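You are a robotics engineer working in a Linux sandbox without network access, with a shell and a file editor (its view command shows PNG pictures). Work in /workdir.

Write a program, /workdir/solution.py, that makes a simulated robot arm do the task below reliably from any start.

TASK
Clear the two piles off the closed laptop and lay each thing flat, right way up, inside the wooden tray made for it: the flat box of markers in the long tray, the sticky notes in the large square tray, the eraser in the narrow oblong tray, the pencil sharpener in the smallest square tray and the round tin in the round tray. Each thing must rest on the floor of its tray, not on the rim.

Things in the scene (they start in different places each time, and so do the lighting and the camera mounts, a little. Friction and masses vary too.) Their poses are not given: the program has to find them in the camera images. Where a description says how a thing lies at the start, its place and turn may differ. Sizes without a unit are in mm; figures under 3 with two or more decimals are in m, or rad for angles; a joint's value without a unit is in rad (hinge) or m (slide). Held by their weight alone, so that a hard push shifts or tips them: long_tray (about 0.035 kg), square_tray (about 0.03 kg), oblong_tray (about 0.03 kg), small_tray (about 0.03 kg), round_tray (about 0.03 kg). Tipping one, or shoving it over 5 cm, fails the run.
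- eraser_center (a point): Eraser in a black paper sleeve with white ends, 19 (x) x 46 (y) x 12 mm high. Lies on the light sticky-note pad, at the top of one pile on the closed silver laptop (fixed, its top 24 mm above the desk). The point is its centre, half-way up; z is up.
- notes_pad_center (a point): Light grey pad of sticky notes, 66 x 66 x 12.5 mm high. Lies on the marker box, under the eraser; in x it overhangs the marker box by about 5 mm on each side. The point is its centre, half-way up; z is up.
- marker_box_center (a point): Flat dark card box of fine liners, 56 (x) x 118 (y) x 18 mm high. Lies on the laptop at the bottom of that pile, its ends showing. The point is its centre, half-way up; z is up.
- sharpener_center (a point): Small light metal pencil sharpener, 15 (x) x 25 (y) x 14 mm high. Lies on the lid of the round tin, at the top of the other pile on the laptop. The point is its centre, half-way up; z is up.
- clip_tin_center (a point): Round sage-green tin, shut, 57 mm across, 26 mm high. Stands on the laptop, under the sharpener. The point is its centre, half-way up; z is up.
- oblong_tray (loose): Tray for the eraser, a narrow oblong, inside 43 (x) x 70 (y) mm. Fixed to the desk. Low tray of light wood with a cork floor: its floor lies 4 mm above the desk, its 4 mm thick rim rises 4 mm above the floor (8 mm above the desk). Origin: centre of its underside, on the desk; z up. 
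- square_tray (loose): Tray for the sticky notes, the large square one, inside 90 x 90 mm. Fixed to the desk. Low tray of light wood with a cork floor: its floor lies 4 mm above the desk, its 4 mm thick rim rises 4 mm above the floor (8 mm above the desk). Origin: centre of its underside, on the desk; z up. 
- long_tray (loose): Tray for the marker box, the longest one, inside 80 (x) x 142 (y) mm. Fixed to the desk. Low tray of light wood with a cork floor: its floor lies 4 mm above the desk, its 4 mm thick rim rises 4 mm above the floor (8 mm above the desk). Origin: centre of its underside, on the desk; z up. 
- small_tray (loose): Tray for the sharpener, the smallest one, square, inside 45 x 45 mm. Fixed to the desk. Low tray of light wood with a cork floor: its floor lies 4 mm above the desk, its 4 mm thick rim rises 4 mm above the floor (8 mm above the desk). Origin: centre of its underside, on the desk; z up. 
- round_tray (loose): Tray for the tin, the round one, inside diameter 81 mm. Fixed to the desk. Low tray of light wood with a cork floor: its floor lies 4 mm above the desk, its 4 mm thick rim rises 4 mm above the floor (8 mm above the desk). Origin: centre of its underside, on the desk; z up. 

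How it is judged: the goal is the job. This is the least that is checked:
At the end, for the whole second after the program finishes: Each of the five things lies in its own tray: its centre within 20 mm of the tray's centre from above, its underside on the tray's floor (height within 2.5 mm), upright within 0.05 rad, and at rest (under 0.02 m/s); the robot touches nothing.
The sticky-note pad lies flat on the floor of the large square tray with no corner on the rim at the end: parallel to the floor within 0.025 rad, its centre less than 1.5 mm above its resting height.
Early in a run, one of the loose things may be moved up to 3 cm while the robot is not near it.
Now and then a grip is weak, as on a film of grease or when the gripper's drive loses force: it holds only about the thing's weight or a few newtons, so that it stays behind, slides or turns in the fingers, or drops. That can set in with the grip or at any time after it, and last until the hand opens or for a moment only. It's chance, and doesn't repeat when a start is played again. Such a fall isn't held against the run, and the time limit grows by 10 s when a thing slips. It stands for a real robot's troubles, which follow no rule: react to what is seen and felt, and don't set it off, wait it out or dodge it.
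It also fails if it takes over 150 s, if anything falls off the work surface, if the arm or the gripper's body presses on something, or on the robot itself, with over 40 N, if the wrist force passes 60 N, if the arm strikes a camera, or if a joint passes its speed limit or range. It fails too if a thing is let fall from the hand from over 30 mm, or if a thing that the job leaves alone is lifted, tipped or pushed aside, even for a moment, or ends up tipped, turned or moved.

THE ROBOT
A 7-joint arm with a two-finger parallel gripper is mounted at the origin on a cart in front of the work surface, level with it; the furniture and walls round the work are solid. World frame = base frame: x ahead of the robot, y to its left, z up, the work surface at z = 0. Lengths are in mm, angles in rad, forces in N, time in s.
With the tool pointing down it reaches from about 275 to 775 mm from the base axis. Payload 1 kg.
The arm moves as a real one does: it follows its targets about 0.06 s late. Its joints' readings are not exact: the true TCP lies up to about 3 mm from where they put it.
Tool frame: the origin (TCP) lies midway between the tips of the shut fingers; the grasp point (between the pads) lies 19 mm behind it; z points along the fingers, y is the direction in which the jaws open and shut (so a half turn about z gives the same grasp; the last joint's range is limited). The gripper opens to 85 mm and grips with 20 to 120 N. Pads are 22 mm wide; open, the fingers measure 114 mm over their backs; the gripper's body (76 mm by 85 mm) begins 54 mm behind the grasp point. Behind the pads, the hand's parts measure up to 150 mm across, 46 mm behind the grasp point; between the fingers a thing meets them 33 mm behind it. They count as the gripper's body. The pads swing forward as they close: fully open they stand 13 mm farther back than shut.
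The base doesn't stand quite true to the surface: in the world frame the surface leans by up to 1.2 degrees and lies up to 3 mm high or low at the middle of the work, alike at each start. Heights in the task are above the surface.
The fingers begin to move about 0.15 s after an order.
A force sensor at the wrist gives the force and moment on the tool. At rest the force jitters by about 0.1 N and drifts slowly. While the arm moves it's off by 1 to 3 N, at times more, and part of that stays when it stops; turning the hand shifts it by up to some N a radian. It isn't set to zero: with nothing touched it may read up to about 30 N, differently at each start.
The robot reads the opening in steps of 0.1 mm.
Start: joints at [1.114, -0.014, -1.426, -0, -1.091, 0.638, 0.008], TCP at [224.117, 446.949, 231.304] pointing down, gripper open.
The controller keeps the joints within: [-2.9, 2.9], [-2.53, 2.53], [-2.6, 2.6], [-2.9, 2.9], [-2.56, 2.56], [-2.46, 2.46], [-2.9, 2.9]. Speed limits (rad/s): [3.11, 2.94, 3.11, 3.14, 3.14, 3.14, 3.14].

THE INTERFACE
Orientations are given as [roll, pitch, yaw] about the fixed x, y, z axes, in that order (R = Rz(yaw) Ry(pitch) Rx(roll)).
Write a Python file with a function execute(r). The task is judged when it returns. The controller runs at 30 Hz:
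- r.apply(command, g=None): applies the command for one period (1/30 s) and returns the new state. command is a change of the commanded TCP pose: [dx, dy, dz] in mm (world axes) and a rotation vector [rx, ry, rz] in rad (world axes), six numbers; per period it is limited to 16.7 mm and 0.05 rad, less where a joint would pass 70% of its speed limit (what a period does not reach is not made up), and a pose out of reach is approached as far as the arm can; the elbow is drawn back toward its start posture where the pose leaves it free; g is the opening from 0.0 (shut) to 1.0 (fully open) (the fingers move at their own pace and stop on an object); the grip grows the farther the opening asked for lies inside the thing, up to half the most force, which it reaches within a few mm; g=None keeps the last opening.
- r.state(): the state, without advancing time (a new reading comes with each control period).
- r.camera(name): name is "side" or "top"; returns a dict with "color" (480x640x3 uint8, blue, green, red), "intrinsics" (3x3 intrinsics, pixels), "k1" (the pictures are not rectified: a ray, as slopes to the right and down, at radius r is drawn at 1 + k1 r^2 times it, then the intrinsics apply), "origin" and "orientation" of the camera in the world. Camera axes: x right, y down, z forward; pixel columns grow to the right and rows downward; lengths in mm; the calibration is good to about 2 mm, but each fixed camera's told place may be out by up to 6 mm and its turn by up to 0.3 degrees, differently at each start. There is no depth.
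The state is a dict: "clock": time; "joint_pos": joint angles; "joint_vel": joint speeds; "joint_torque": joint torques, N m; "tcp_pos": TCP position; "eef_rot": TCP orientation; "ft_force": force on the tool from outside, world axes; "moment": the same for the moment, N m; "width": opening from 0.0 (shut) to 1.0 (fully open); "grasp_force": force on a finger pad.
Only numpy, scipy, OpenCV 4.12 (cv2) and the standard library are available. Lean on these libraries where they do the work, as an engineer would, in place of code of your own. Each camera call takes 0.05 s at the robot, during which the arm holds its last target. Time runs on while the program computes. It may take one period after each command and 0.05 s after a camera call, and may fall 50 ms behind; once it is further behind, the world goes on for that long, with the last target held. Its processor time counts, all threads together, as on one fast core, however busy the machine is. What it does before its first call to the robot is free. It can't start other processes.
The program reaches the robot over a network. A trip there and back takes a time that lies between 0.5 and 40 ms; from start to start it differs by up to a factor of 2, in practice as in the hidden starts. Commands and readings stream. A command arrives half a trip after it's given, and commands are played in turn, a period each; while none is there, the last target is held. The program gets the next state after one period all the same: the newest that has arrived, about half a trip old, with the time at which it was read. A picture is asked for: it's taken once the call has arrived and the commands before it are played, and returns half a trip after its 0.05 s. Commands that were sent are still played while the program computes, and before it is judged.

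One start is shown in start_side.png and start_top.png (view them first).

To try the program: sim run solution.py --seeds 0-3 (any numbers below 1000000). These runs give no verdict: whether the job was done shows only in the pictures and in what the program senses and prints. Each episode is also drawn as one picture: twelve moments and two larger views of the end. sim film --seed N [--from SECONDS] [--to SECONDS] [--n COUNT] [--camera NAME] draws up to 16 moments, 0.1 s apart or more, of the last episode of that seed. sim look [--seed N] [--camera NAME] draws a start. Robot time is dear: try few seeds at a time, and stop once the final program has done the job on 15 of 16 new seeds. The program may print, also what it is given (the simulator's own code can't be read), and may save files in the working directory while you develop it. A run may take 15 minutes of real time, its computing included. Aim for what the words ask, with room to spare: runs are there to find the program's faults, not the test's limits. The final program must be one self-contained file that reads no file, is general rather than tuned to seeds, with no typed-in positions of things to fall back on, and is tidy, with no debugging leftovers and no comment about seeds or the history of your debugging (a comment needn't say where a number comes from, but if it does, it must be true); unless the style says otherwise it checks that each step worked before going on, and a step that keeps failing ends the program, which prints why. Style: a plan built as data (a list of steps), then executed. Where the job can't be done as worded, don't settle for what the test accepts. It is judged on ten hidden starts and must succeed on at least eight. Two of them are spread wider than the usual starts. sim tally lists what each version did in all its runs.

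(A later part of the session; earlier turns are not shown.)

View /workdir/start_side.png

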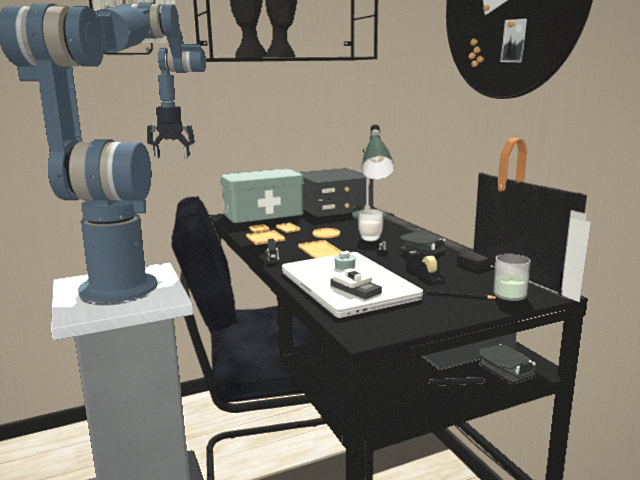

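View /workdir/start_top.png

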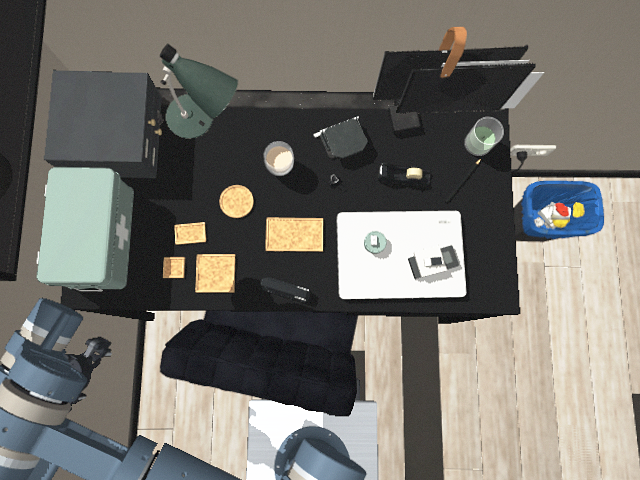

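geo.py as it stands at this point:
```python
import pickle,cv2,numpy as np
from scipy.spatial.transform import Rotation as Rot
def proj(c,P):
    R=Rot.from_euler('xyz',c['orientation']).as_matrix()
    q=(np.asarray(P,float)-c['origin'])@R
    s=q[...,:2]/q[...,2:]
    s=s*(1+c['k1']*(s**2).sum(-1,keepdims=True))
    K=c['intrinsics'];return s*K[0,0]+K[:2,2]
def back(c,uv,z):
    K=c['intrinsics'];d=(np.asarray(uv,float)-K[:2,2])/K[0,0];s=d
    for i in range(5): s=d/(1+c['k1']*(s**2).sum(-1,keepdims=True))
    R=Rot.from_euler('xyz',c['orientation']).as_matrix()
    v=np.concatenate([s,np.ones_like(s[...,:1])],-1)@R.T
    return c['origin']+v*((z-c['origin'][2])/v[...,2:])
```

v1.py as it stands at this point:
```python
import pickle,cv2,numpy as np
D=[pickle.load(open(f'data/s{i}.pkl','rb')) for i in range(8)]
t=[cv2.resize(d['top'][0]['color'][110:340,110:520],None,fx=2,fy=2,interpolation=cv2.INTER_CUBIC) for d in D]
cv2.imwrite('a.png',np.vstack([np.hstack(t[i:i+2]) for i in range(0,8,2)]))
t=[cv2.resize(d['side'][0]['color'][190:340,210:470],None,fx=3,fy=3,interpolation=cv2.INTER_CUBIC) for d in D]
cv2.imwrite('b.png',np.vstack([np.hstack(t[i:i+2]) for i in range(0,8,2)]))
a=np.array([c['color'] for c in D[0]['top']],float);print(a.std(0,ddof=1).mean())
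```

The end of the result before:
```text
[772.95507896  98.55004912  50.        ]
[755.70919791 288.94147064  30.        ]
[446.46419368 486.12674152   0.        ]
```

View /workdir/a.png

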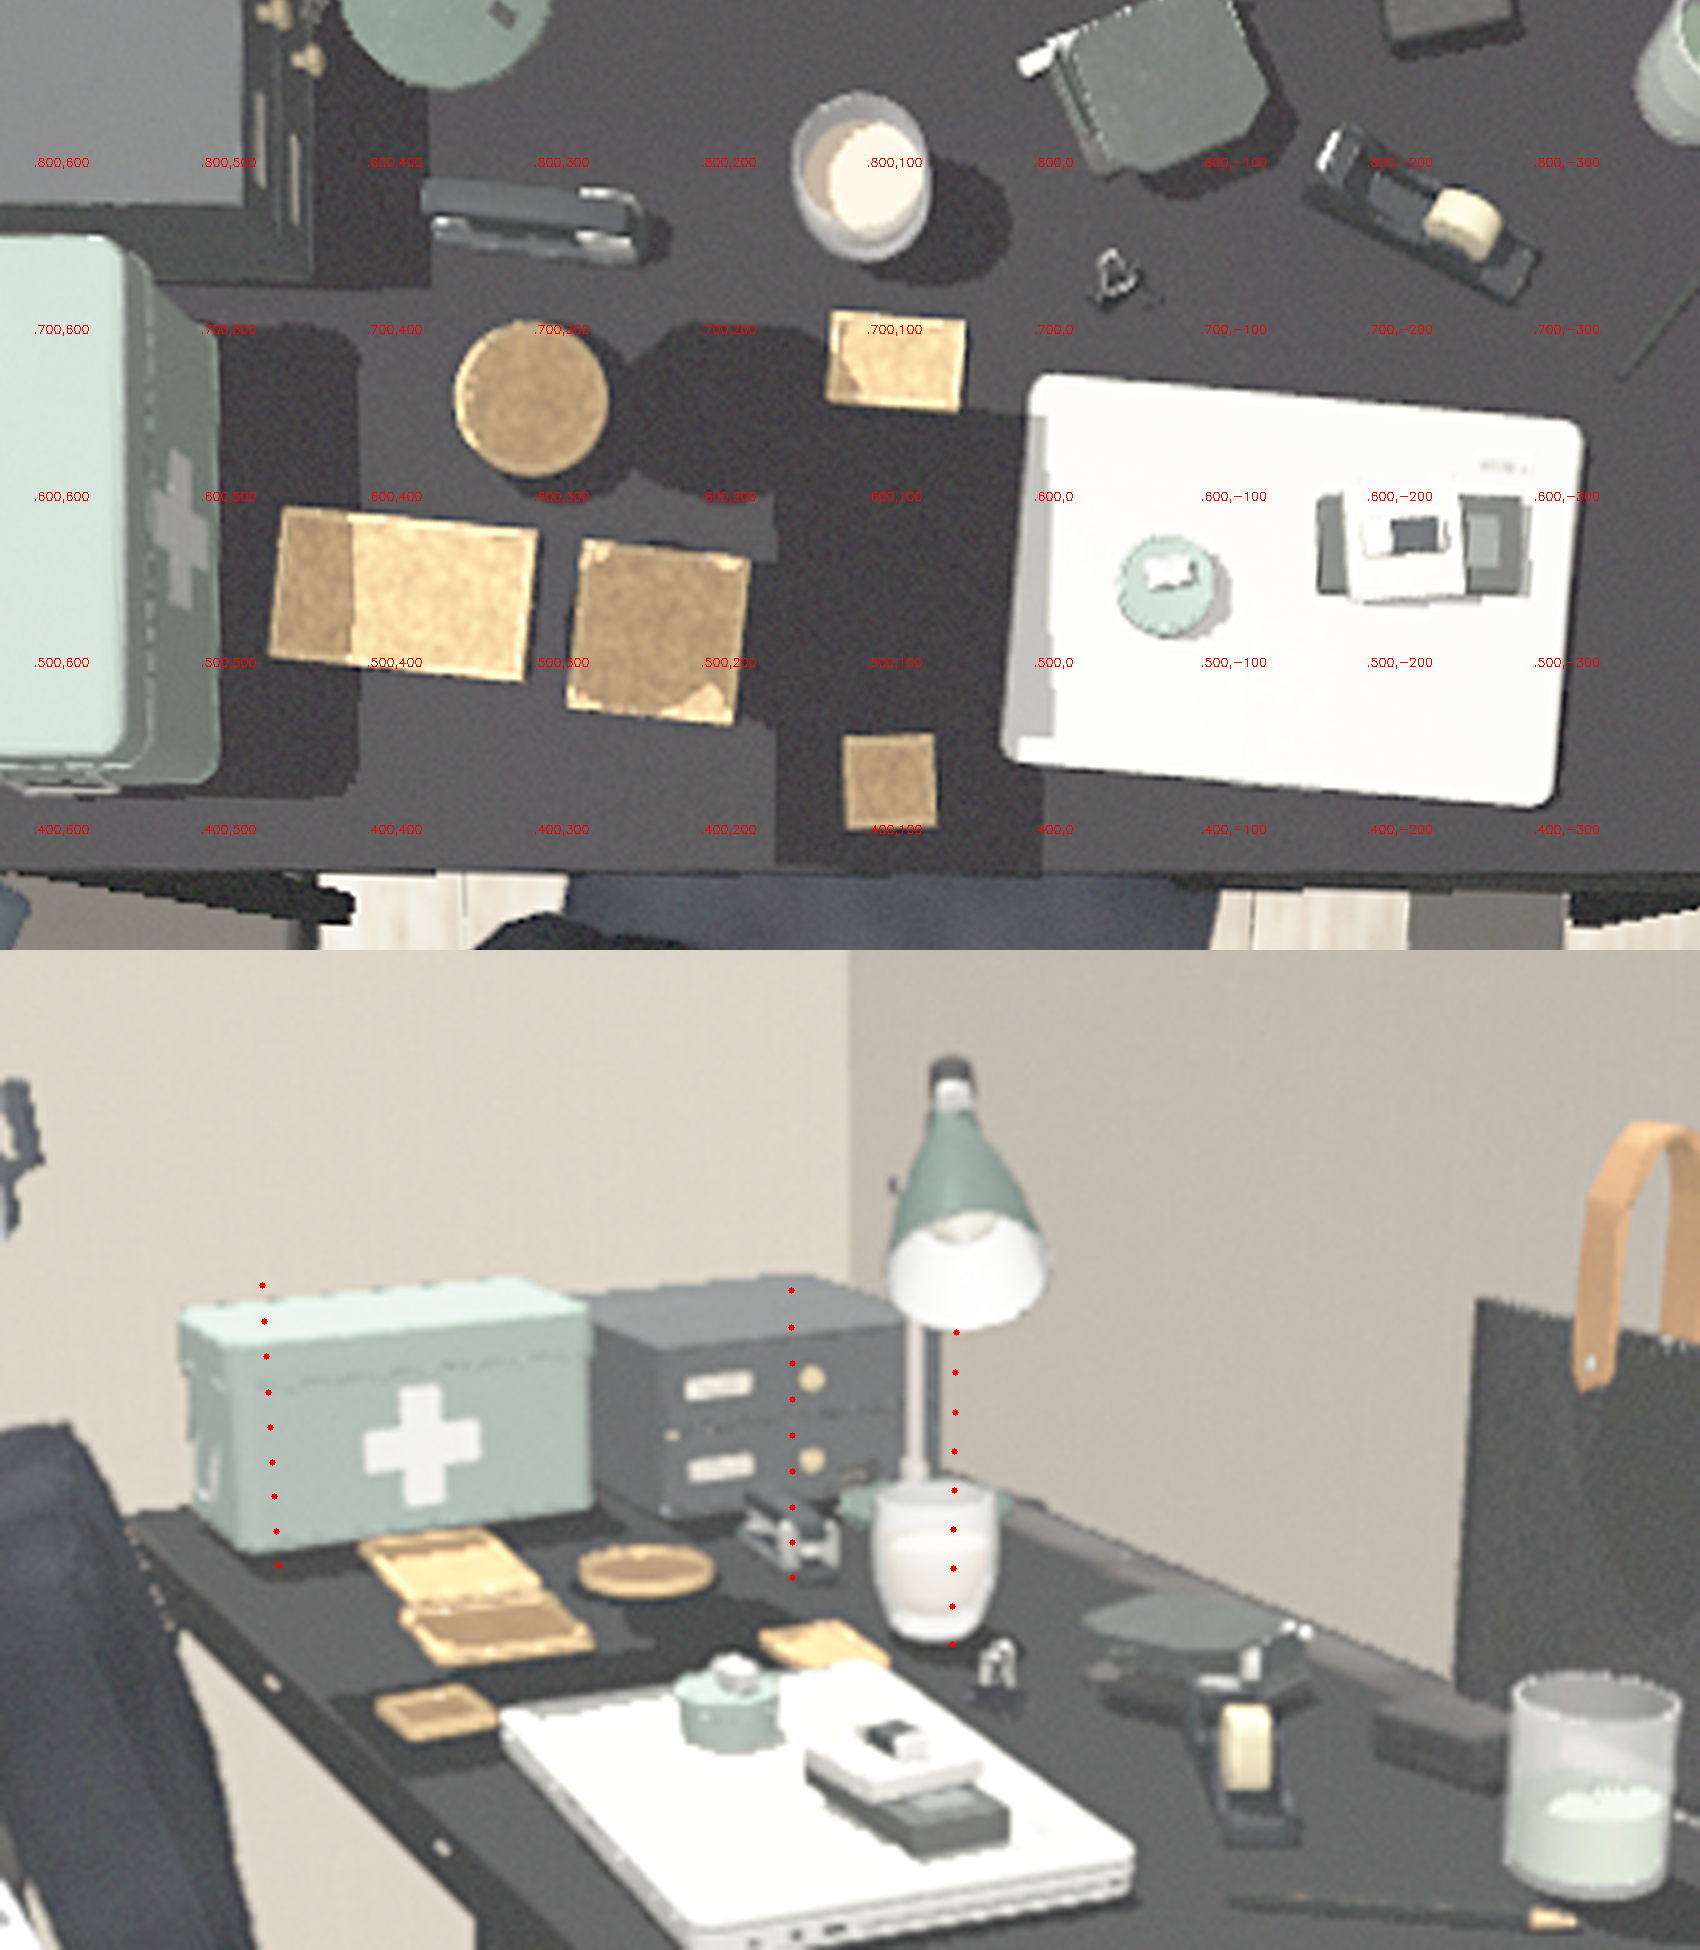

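```bash
cd /workdir; cat > solution.py <<'E'
"""Clear two piles off a laptop and lay each thing in the tray made for it.

Everything is found by matching outlines of known size in the top camera's
picture. The camera is aligned with the arm by looking at the fingertips, and
the desk's plane is found by touch. PLAN, at the end, lists the steps.
Units are mm, rad, N and s. A "height" is measured from the desk.
"""
from dataclasses import dataclass, field, replace
from itertools import product

import cv2
import numpy as np
from scipy.optimize import linprog
from scipy.spatial.transform import Rotation

PI = np.pi
PERIOD = 1 / 30
UP = np.array([0.0, 0.0, 1.0])


class StepFailed(Exception):
    """A step did not work; it may be tried again."""


# ---------------------------------------------------------------- shapes

@dataclass(frozen=True)
class Shape:
    name: str
    size: tuple               # x, y, height
    colour: str
    round: bool = False
    stripes: tuple = ()       # (colour, from y, to y), if not all one colour

    @property
    def radius(self):
        return self.size[0] / 2 if self.round else np.hypot(*self.size[:2]) / 2

    @property
    def symmetry(self):
        """The least turn after which the outline is the same."""
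        return PI / 2 if self.size[0] == self.size[1] else PI


RIM, TRAY_FLOOR, TRAY_HEIGHT = 4.0, 4.0, 8.0


def tray(name, x, y, **more):
    return Shape(name, (x + 2 * RIM, y + 2 * RIM, TRAY_HEIGHT), "wood", **more)


LAPTOP = Shape("laptop", (325, 227, 24), "light")
BOX = Shape("marker box", (56, 118, 18), "dark")
PAD = Shape("sticky notes", (66, 66, 12.5), "light")
ERASER = Shape("eraser", (19, 46, 12), "light", stripes=(("dark", -20.5, 7), ("light", 7, 23)))
TIN = Shape("tin", (57, 57, 26), "green", round=True)
SHARPENER = Shape("sharpener", (15, 25, 14), "light")
FINGERTIP = Shape("fingertip", (22, 14, 0), "dark")

TRAY_OF = {
    BOX: tray("long tray", 80, 142),
    PAD: tray("square tray", 90, 90),
    TIN: tray("round tray", 81, 81, round=True),
    ERASER: tray("oblong tray", 43, 70),
    SHARPENER: tray("small tray", 45, 45),
}
PILES = ((BOX, PAD, ERASER), (TIN, SHARPENER))      # bottom first


def turn(yaw):
    return np.array([[np.cos(yaw), -np.sin(yaw)], [np.sin(yaw), np.cos(yaw)]])


def lean(slope):
    """The rotation that tips the horizontal plane to a slope (dz/dx, dz/dy)."""
    return Rotation.from_rotvec([np.arctan(slope[1]), -np.arctan(slope[0]), 0])


@dataclass
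class Body:
    """A shape and where it lies."""
    shape: Shape
    xy: np.ndarray
    yaw: float
    base: float               # height of the middle of its underside
    score: float = 0.0        # how well it matched the picture, 0 to 1
    slope: np.ndarray = field(default_factory=lambda: np.zeros(2))

    @property
    def top(self):
        return self.base + self.shape.size[2]

    def distance(self, points):
        """Distance of points from the outline seen from above; negative inside."""
        local = (points[..., :2] - self.xy) @ turn(self.yaw)
        if self.shape.round:
            return np.linalg.norm(local, axis=-1) - self.shape.radius
        over = np.abs(local) - np.array(self.shape.size[:2]) / 2
        return np.linalg.norm(np.maximum(over, 0), axis=-1) + np.minimum(over.max(-1), 0)

    def footprint(self, inset=0.0, spacing=3.0):
        half = np.array(self.shape.size[:2]) / 2 - inset
        local = grid(*(np.linspace(-h, h, int(2 * h / spacing) + 2) for h in half)).reshape(-1, 2)
        if self.shape.round:
            local = local[np.linalg.norm(local, axis=1) <= half[0]]
        return self.xy + local @ turn(self.yaw).T

    def height_at(self, points):
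        """Height of the upper surface at points; zero beside the body."""
        distance = self.distance(points)
        height = self.top + (points[..., :2] - self.xy) @ self.slope
        if self.shape.colour == "wood":
            height = np.where(distance < -RIM, TRAY_FLOOR, height)
        return np.where(distance < 0, height, 0.0)


def grid(xs, ys):
    return np.stack(np.meshgrid(xs, ys, indexing="ij"), axis=-1)


def resting(body, others):
    """The body let down on the others: its underside is the lowest plane above them."""
    points = body.footprint(inset=2.5)
    heights = np.max([other.height_at(points) for other in others], axis=0)
    arms = points - body.xy
    fit = linprog([1] + 4 * [0.5], A_ub=-np.c_[np.ones(len(arms)), arms, -arms], b_ub=-heights,
                  bounds=[(0, None)] + 4 * [(0, 0.6)])
    return replace(body, base=fit.x[0], slope=fit.x[1:3] - fit.x[3:])


class Desk:
    """The desk's plane in the arm's coordinates, fitted to the points touched."""

    def __init__(self):
        self.touched = []
        self.centre = np.zeros(3)
        self.slope = np.zeros(2)

    def add(self, point):
        self.touched.append(point)
        self.centre = np.mean(self.touched, axis=0)
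        arms = np.array(self.touched) - self.centre
        self.slope = np.linalg.lstsq(arms[:, :2], arms[:, 2], rcond=0.1)[0]

    def z(self, xy):
        return self.centre[2] + (xy[..., :2] - self.centre[:2]) @ self.slope

    def point(self, xy, height):
        return np.concatenate([xy, np.asarray(self.z(xy) + height)[..., None]], axis=-1)


# ---------------------------------------------------------------- vision

WORK_CENTRE, WORK_HALF = np.array([550.0, 0.0]), (220, 540)     # what the arm can reach
GOOD_MATCH = 0.5


def ramp(value, low, high):
    return np.clip((value - low) / (high - low), 0, 1)


def colour_maps(image, colour):
    """A map that rises toward the colour, and one (0 to 1) of where the colour is."""
    b, g, r = cv2.split(image)
    wood = ramp((r - b) / (r + 20), 0.2, 0.33)
    if colour == "wood":
        return r - b, wood
    greenness = np.minimum(g - r, g - (r + b) / 2)
    green = ramp(greenness / (g + 20), 0.025, 0.06)
    if colour == "green":
        return 6 * np.maximum(greenness, 0), green
    value = np.minimum(np.minimum(b, g), r)
    tone = ramp(value, 80, 140) if colour == "light" else 1 - ramp(value, 100, 170)
    return (value if colour == "light" else -value), tone * (1 - wood) * (1 - green * (g > 90))


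def template(shape, yaw, parallax):
    """Where to test a picture for a shape, relative to the middle of its top.

    Yields (colour, points, normal): points on an edge with its outward normal,
    or on a face, with no normal. The underside appears shifted by parallax.
    """
    width, length, _ = shape.size
    for colour, start, end in shape.stripes or ((shape.colour, -length / 2, length / 2),):
        middle = turn(yaw) @ [0, (start + end) / 2]
        stripe = Body(replace(shape, size=(width, end - start, 0)), middle, yaw, 0)
        yield colour, stripe.footprint(inset=2.5, spacing=max(4, width / 6)), None
        if shape.round:
            normals = [turn(angle)[:, 0] for angle in np.arange(0, 2 * PI, PI / 12)]
            edges = [(shape.radius * normal[None], normal) for normal in normals]
        else:
            half = np.array([width, end - start]) / 2
            sides = np.array([(1, 0), (-1, 0), (0, 1), (0, -1)])[:3 if shape is FINGERTIP else 4]
            edges = []
            for side in sides:
                along = half * side[::-1]
                count = int(np.clip(np.abs(along).max() / 1.5, 4, 14))
                points = half * side + np.linspace(-0.87, 0.87, count)[:, None] * along
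                edges.append((middle + points @ turn(yaw).T, turn(yaw) @ side))
        for points, normal in edges:
            side_shows = colour != "light" and normal @ parallax > 0
            yield colour, points + side_shows * parallax, normal


class Picture:
    """The mean of a few frames of the top camera."""

    def __init__(self, frames, desk, shift):
        self.image = sum(frame["color"].astype(np.float32) for frame in frames) / len(frames)
        self.desk = desk
        self.intrinsics, self.k1 = frames[0]["intrinsics"], frames[0]["k1"]
        self.origin = frames[0]["origin"] + np.r_[shift, 0]
        self.axes = Rotation.from_euler("xyz", frames[0]["orientation"]).as_matrix()

    def sample(self, image, xy, height):
        """An image's values at a two-dimensional array of places."""
        rays = (self.desk.point(xy, height) - self.origin) @ self.axes
        slopes = rays[..., :2] / rays[..., 2:]
        slopes *= 1 + self.k1 * (slopes[..., :1] ** 2 + slopes[..., 1:] ** 2)
        pixels = slopes * np.diag(self.intrinsics)[:2] + self.intrinsics[:2, 2]
        return cv2.remap(image, pixels.astype(np.float32), None, cv2.INTER_LINEAR)

    def along_ray(self, xy, height, new_height):
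        """Where the line of sight through a point is at another height."""
        ray = self.desk.point(xy, height) - self.origin
        return xy + ray[:2] * (new_height - height) / ray[2]

    def match(self, guess, reach, cell, yaws, weight=None):
        """The best match within reach of a guess, on a grid of places and turns.

        Half the score is for colour and half for edges. weight, an image,
        limits which pixels count.
        """
        shape = guess.shape
        parallax = self.along_ray(guess.xy, guess.base, guess.top) - guess.xy
        border = int((shape.radius + np.linalg.norm(parallax)) / cell) + 2
        steps = (np.broadcast_to(reach, 2) / cell).astype(int)
        places = guess.xy + cell * grid(*(np.arange(-n, n + 1) for n in steps + border))
        plan_view = self.sample(self.image, places, guess.top)
        counts = 1 if weight is None else self.sample(weight, places, guess.top)
        maps = {}
        for colour in {shape.colour, *(stripe[0] for stripe in shape.stripes)}:
            level, present = colour_maps(plan_view, colour)
            level = cv2.GaussianBlur(level, (0, 0), 1 / cell)
            maps[colour] = (present, *np.gradient(level, cell))
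        rows, columns = 2 * steps + 1
        best = replace(guess, score=-1)
        for yaw in [0.0] if shape.round else yaws:
            sums, totals = np.zeros((2, rows, columns), np.float32), [0, 0]
            for colour, points, normal in template(shape, yaw, parallax):
                evidence, rise_x, rise_y = maps[colour]
                is_edge = int(normal is not None)
                if is_edge:
                    fall = -float(normal[0]) * rise_x - float(normal[1]) * rise_y
                    # The box is darker than the laptop but lighter than the desk.
                    fall = np.abs(fall) if shape is BOX else np.maximum(fall, 0)
                    evidence = fall / (fall + 10)
                evidence = evidence * counts
                for i, j in np.rint(points / cell).astype(int) + border:
                    sums[is_edge] += evidence[i:i + rows, j:j + columns]
                totals[is_edge] += len(points)
            scores = (sums[0] / totals[0] + sums[1] / totals[1]) / 2
            _, score, _, (j, i) = cv2.minMaxLoc(scores)
            if score > best.score:
                best = replace(guess, xy=places[i + border, j + border], yaw=yaw, score=score)
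        return best

    def find(self, shape, xy, base, reach, weight=None):
        """Search round xy for a shape at any turn."""
        cell = max(1.5, shape.radius / 30, np.max(reach) / 200)
        count = int(2 * PI * shape.radius / cell / 6) + 1
        yaws = np.arange(0, 2 * PI if shape.stripes else shape.symmetry, PI / 2 / count)
        rough = self.match(Body(shape, xy, 0, base), reach, cell, yaws, weight)
        return self.refine(rough, 1.5 * cell, weight)

    def refine(self, body, reach, weight=None):
        yaws = body.yaw + np.linspace(-1, 1, 9) * min(reach, 6) / body.shape.radius
        return self.match(body, reach, max(0.5, body.shape.radius / 100), yaws, weight)

    def changes(self, earlier):
        """An image that is 1 at and round the pixels that differ from an earlier picture."""
        difference = cv2.absdiff(self.image, earlier.image).max(axis=2)
        return cv2.dilate((difference > 14).astype(np.float32), np.ones((5, 5), np.uint8))


def sure(body, least=GOOD_MATCH):
    if body.score < least:
        raise StepFailed(f"the {body.shape.name} is not to be seen (match {body.score:.2f})")
    return body


def find_all(picture):
    """The laptop, the trays and the two piles, as a dict from shape to body."""
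    laptop = sure(picture.find(LAPTOP, WORK_CENTRE, 0, WORK_HALF))
    bodies = {LAPTOP: laptop}
    for shape in TRAY_OF.values():
        bodies[shape] = sure(picture.find(shape, WORK_CENTRE, 0, WORK_HALF))
    for pile in PILES:
        below, reach = laptop, np.abs(turn(laptop.yaw)) @ LAPTOP.size[:2] / 2 - 40
        for shape in pile:
            below = bodies[shape] = sure(picture.find(shape, below.xy, below.top, reach), 0.4)
            reach = 30
    return bodies
E
cat > t1.py <<'E'
import pickle,time,sys
from solution import *
import geo
def draw(pic,bodies,z=4):
    im=cv2.resize(pic.image.astype(np.uint8),None,fx=z,fy=z,interpolation=cv2.INTER_CUBIC)
    c=dict(orientation=Rotation.from_matrix(pic.axes).as_euler('xyz'),origin=pic.origin,k1=pic.k1,intrinsics=pic.intrinsics)
    P=lambda xy,h:(geo.proj(c,pic.desk.point(xy,h))+.5)*z-.5
    for b in bodies.values():
        h=np.array(b.shape.size[:2])/2
        p=np.array([turn(a)[:,0] for a in np.linspace(0,2*PI,30)])*h if b.shape.round else np.array([(1,1),(1,-1),(-1,-1),(-1,1)])*h
        cv2.polylines(im,[(P(b.xy+p@turn(b.yaw).T,b.top)*16).astype(np.int32)],True,(0,0,255),1,cv2.LINE_AA,4)
    return im,P
def sets():
    D=[pickle.load(open(f'data/s{i}.pkl','rb'))['top'][:3] for i in range(8)]
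    for i in range(1,25):
        D.append([dict(D[3][0],color=cv2.imread(f'pics/look_{i}.png'),origin=np.array([270,0,1360.]),orientation=np.array([-2.935,0,-1.58]))])
    return D
if __name__=='__main__':
  T=[];U=[]
  for f in sets():
    pic=Picture(f,Desk(),np.zeros(2));t=time.process_time()
    try:B=find_all(pic)
    except StepFailed as e: print(e);continue
    print('%.2fs'%(time.process_time()-t),' '.join('%s %.2f'%(b.shape.name[:6],b.score) for b in B.values()))
    im,P=draw(pic,B);T.append(cv2.getRectSubPix(im,(500,260),tuple(P((B[BOX].xy*.6+B[TIN].xy*.4),40))));U.append(draw(pic,B,1)[0][90:340,80:540])
  for n,t in(('a',T),('b',U)):
    t+=[t[0]*0]*(-len(t)%4);cv2.imwrite(n+'.png',np.vstack([np.hstack(t[i:i+4]) for i in range(0,len(t),4)]))
E
OMP_NUM_THREADS=1 python3 t1.py
```

View /workdir/a.png

View /workdir/b.png

```text
0.78s laptop 0.85 long t 0.83 square 0.84 round  0.86 oblong 0.84 small  0.79 marker 0.53 sticky 0.73 eraser 0.81 tin 0.66 sharpe 0.80
0.79s laptop 0.82 long t 0.86 square 0.86 round  0.87 oblong 0.85 small  0.87 marker 0.58 sticky 0.74 eraser 0.85 tin 0.61 sharpe 0.81
0.75s laptop 0.84 long t 0.82 square 0.82 round  0.82 oblong 0.81 small  0.82 marker 0.53 sticky 0.75 eraser 0.82 tin 0.70 sharpe 0.82
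0.74s laptop 0.83 long t 0.83 square 0.84 round  0.85 oblong 0.84 small  0.84 marker 0.55 sticky 0.71 eraser 0.83 tin 0.67 sharpe 0.82
0.77s laptop 0.81 long t 0.82 square 0.84 round  0.84 oblong 0.84 small  0.84 marker 0.54 sticky 0.71 eraser 0.81 tin 0.66 sharpe 0.82
0.74s laptop 0.83 long t 0.85 square 0.84 round  0.84 oblong 0.84 small  0.84 marker 0.58 sticky 0.74 eraser 0.83 tin 0.64 sharpe 0.80
0.79s laptop 0.82 long t 0.80 square 0.80 round  0.82 oblong 0.81 small  0.81 marker 0.53 sticky 0.71 eraser 0.82 tin 0.59 sharpe 0.80
0.77s laptop 0.83 long t 0.85 square 0.85 round  0.86 oblong 0.85 small  0.84 marker 0.61 sticky 0.74 eraser 0.82 tin 0.64 sharpe 0.83
the sticky notes is not to be seen (match 0.38)
0.77s laptop 0.84 long t 0.83 square 0.83 round  0.86 oblong 0.84 small  0.82 marker 0.55 sticky 0.73 eraser 0.83 tin 0.67 sharpe 0.84
0.75s laptop 0.71 long t 0.83 square 0.83 round  0.84 oblong 0.83 small  0.83 marker 0.59 sticky 0.70 eraser 0.82 tin 0.62 sharpe 0.81
0.76s laptop 0.80 long t 0.83 square 0.84 round  0.85 oblong 0.85 small  0.86 marker 0.54 sticky 0.73 eraser 0.83 tin 0.67 sharpe 0.82
0.82s laptop 0.84 long t 0.85 square 0.84 round  0.85 oblong 0.85 small  0.85 marker 0.53 sticky 0.74 eraser 0.82 tin 0.68 sharpe 0.83
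0.77s laptop 0.83 long t 0.81 square 0.82 round  0.83 oblong 0.82 small  0.82 marker 0.54 sticky 0.72 eraser 0.83 tin 0.69 sharpe 0.81
0.82s laptop 0.81 long t 0.84 square 0.84 round  0.86 oblong 0.86 small  0.84 marker 0.64 sticky 0.41 eraser 0.62 tin 0.63 sharpe 0.80
0.81s laptop 0.83 long t 0.82 square 0.83 round  0.85 oblong 0.84 small  0.85 marker 0.58 sticky 0.72 eraser 0.83 tin 0.49 sharpe 0.81
0.79s laptop 0.74 long t 0.82 square 0.84 round  0.84 oblong 0.84 small  0.85 marker 0.56 sticky 0.73 eraser 0.82 tin 0.62 sharpe 0.81
0.81s laptop 0.76 long t 0.80 square 0.81 round  0.83 oblong 0.85 small  0.82 marker 0.57 sticky 0.73 eraser 0.81 tin 0.59 sharpe 0.81
0.83s laptop 0.79 long t 0.86 square 0.85 round  0.85 oblong 0.85 small  0.85 marker 0.45 sticky 0.72 eraser 0.78 tin 0.64 sharpe 0.81
0.77s laptop 0.74 long t 0.82 square 0.81 round  0.82 oblong 0.82 small  0.84 marker 0.54 sticky 0.70 eraser 0.81 tin 0.60 sharpe 0.83
0.78s laptop 0.77 long t 0.82 square 0.81 round  0.84 oblong 0.80 small  0.83 marker 0.50 sticky 0.71 eraser 0.78 tin 0.61 sharpe 0.82
0.77s laptop 0.82 long t 0.84 square 0.85 round  0.85 oblong 0.87 small  0.85 marker 0.54 sticky 0.73 eraser 0.81 tin 0.59 sharpe 0.84
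0.77s laptop 0.83 long t 0.82 square 0.81 round  0.82 oblong 0.84 small  0.84 marker 0.54 sticky 0.73 eraser 0.81 tin 0.61 sharpe 0.81
0.79s laptop 0.79 long t 0.82 square 0.81 round  0.84 oblong 0.83 small  0.84 marker 0.50 sticky 0.76 eraser 0.77 tin 0.60 sharpe 0.83
0.79s laptop 0.80 long t 0.82 square 0.82 round  0.84 oblong 0.84 small  0.84 marker 0.53 sticky 0.69 eraser 0.82 tin 0.60 sharpe 0.82
0.73s laptop 0.67 long t 0.85 square 0.85 round  0.84 oblong 0.85 small  0.84 marker 0.52 sticky 0.71 eraser 0.82 tin 0.64 sharpe 0.83
0.74s laptop 0.86 long t 0.84 square 0.83 round  0.83 oblong 0.84 small  0.83 marker 0.58 sticky 0.73 eraser 0.84 tin 0.66 sharpe 0.85
0.73s laptop 0.80 long t 0.85 square 0.85 round  0.85 oblong 0.85 small  0.86 marker 0.60 sticky 0.73 eraser 0.82 tin 0.61 sharpe 0.81
0.74s laptop 0.76 long t 0.83 square 0.84 round  0.83 oblong 0.84 small  0.84 marker 0.53 sticky 0.71 eraser 0.83 tin 0.58 sharpe 0.84
0.74s laptop 0.77 long t 0.84 square 0.84 round  0.82 oblong 0.84 small  0.85 marker 0.58 sticky 0.74 eraser 0.81 tin 0.66 sharpe 0.85
the sticky notes is not to be seen (match 0.28)
0.74s laptop 0.81 long t 0.84 square 0.84 round  0.84 oblong 0.84 small  0.84 marker 0.57 sticky 0.73 eraser 0.83 tin 0.60 sharpe 0.83
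```

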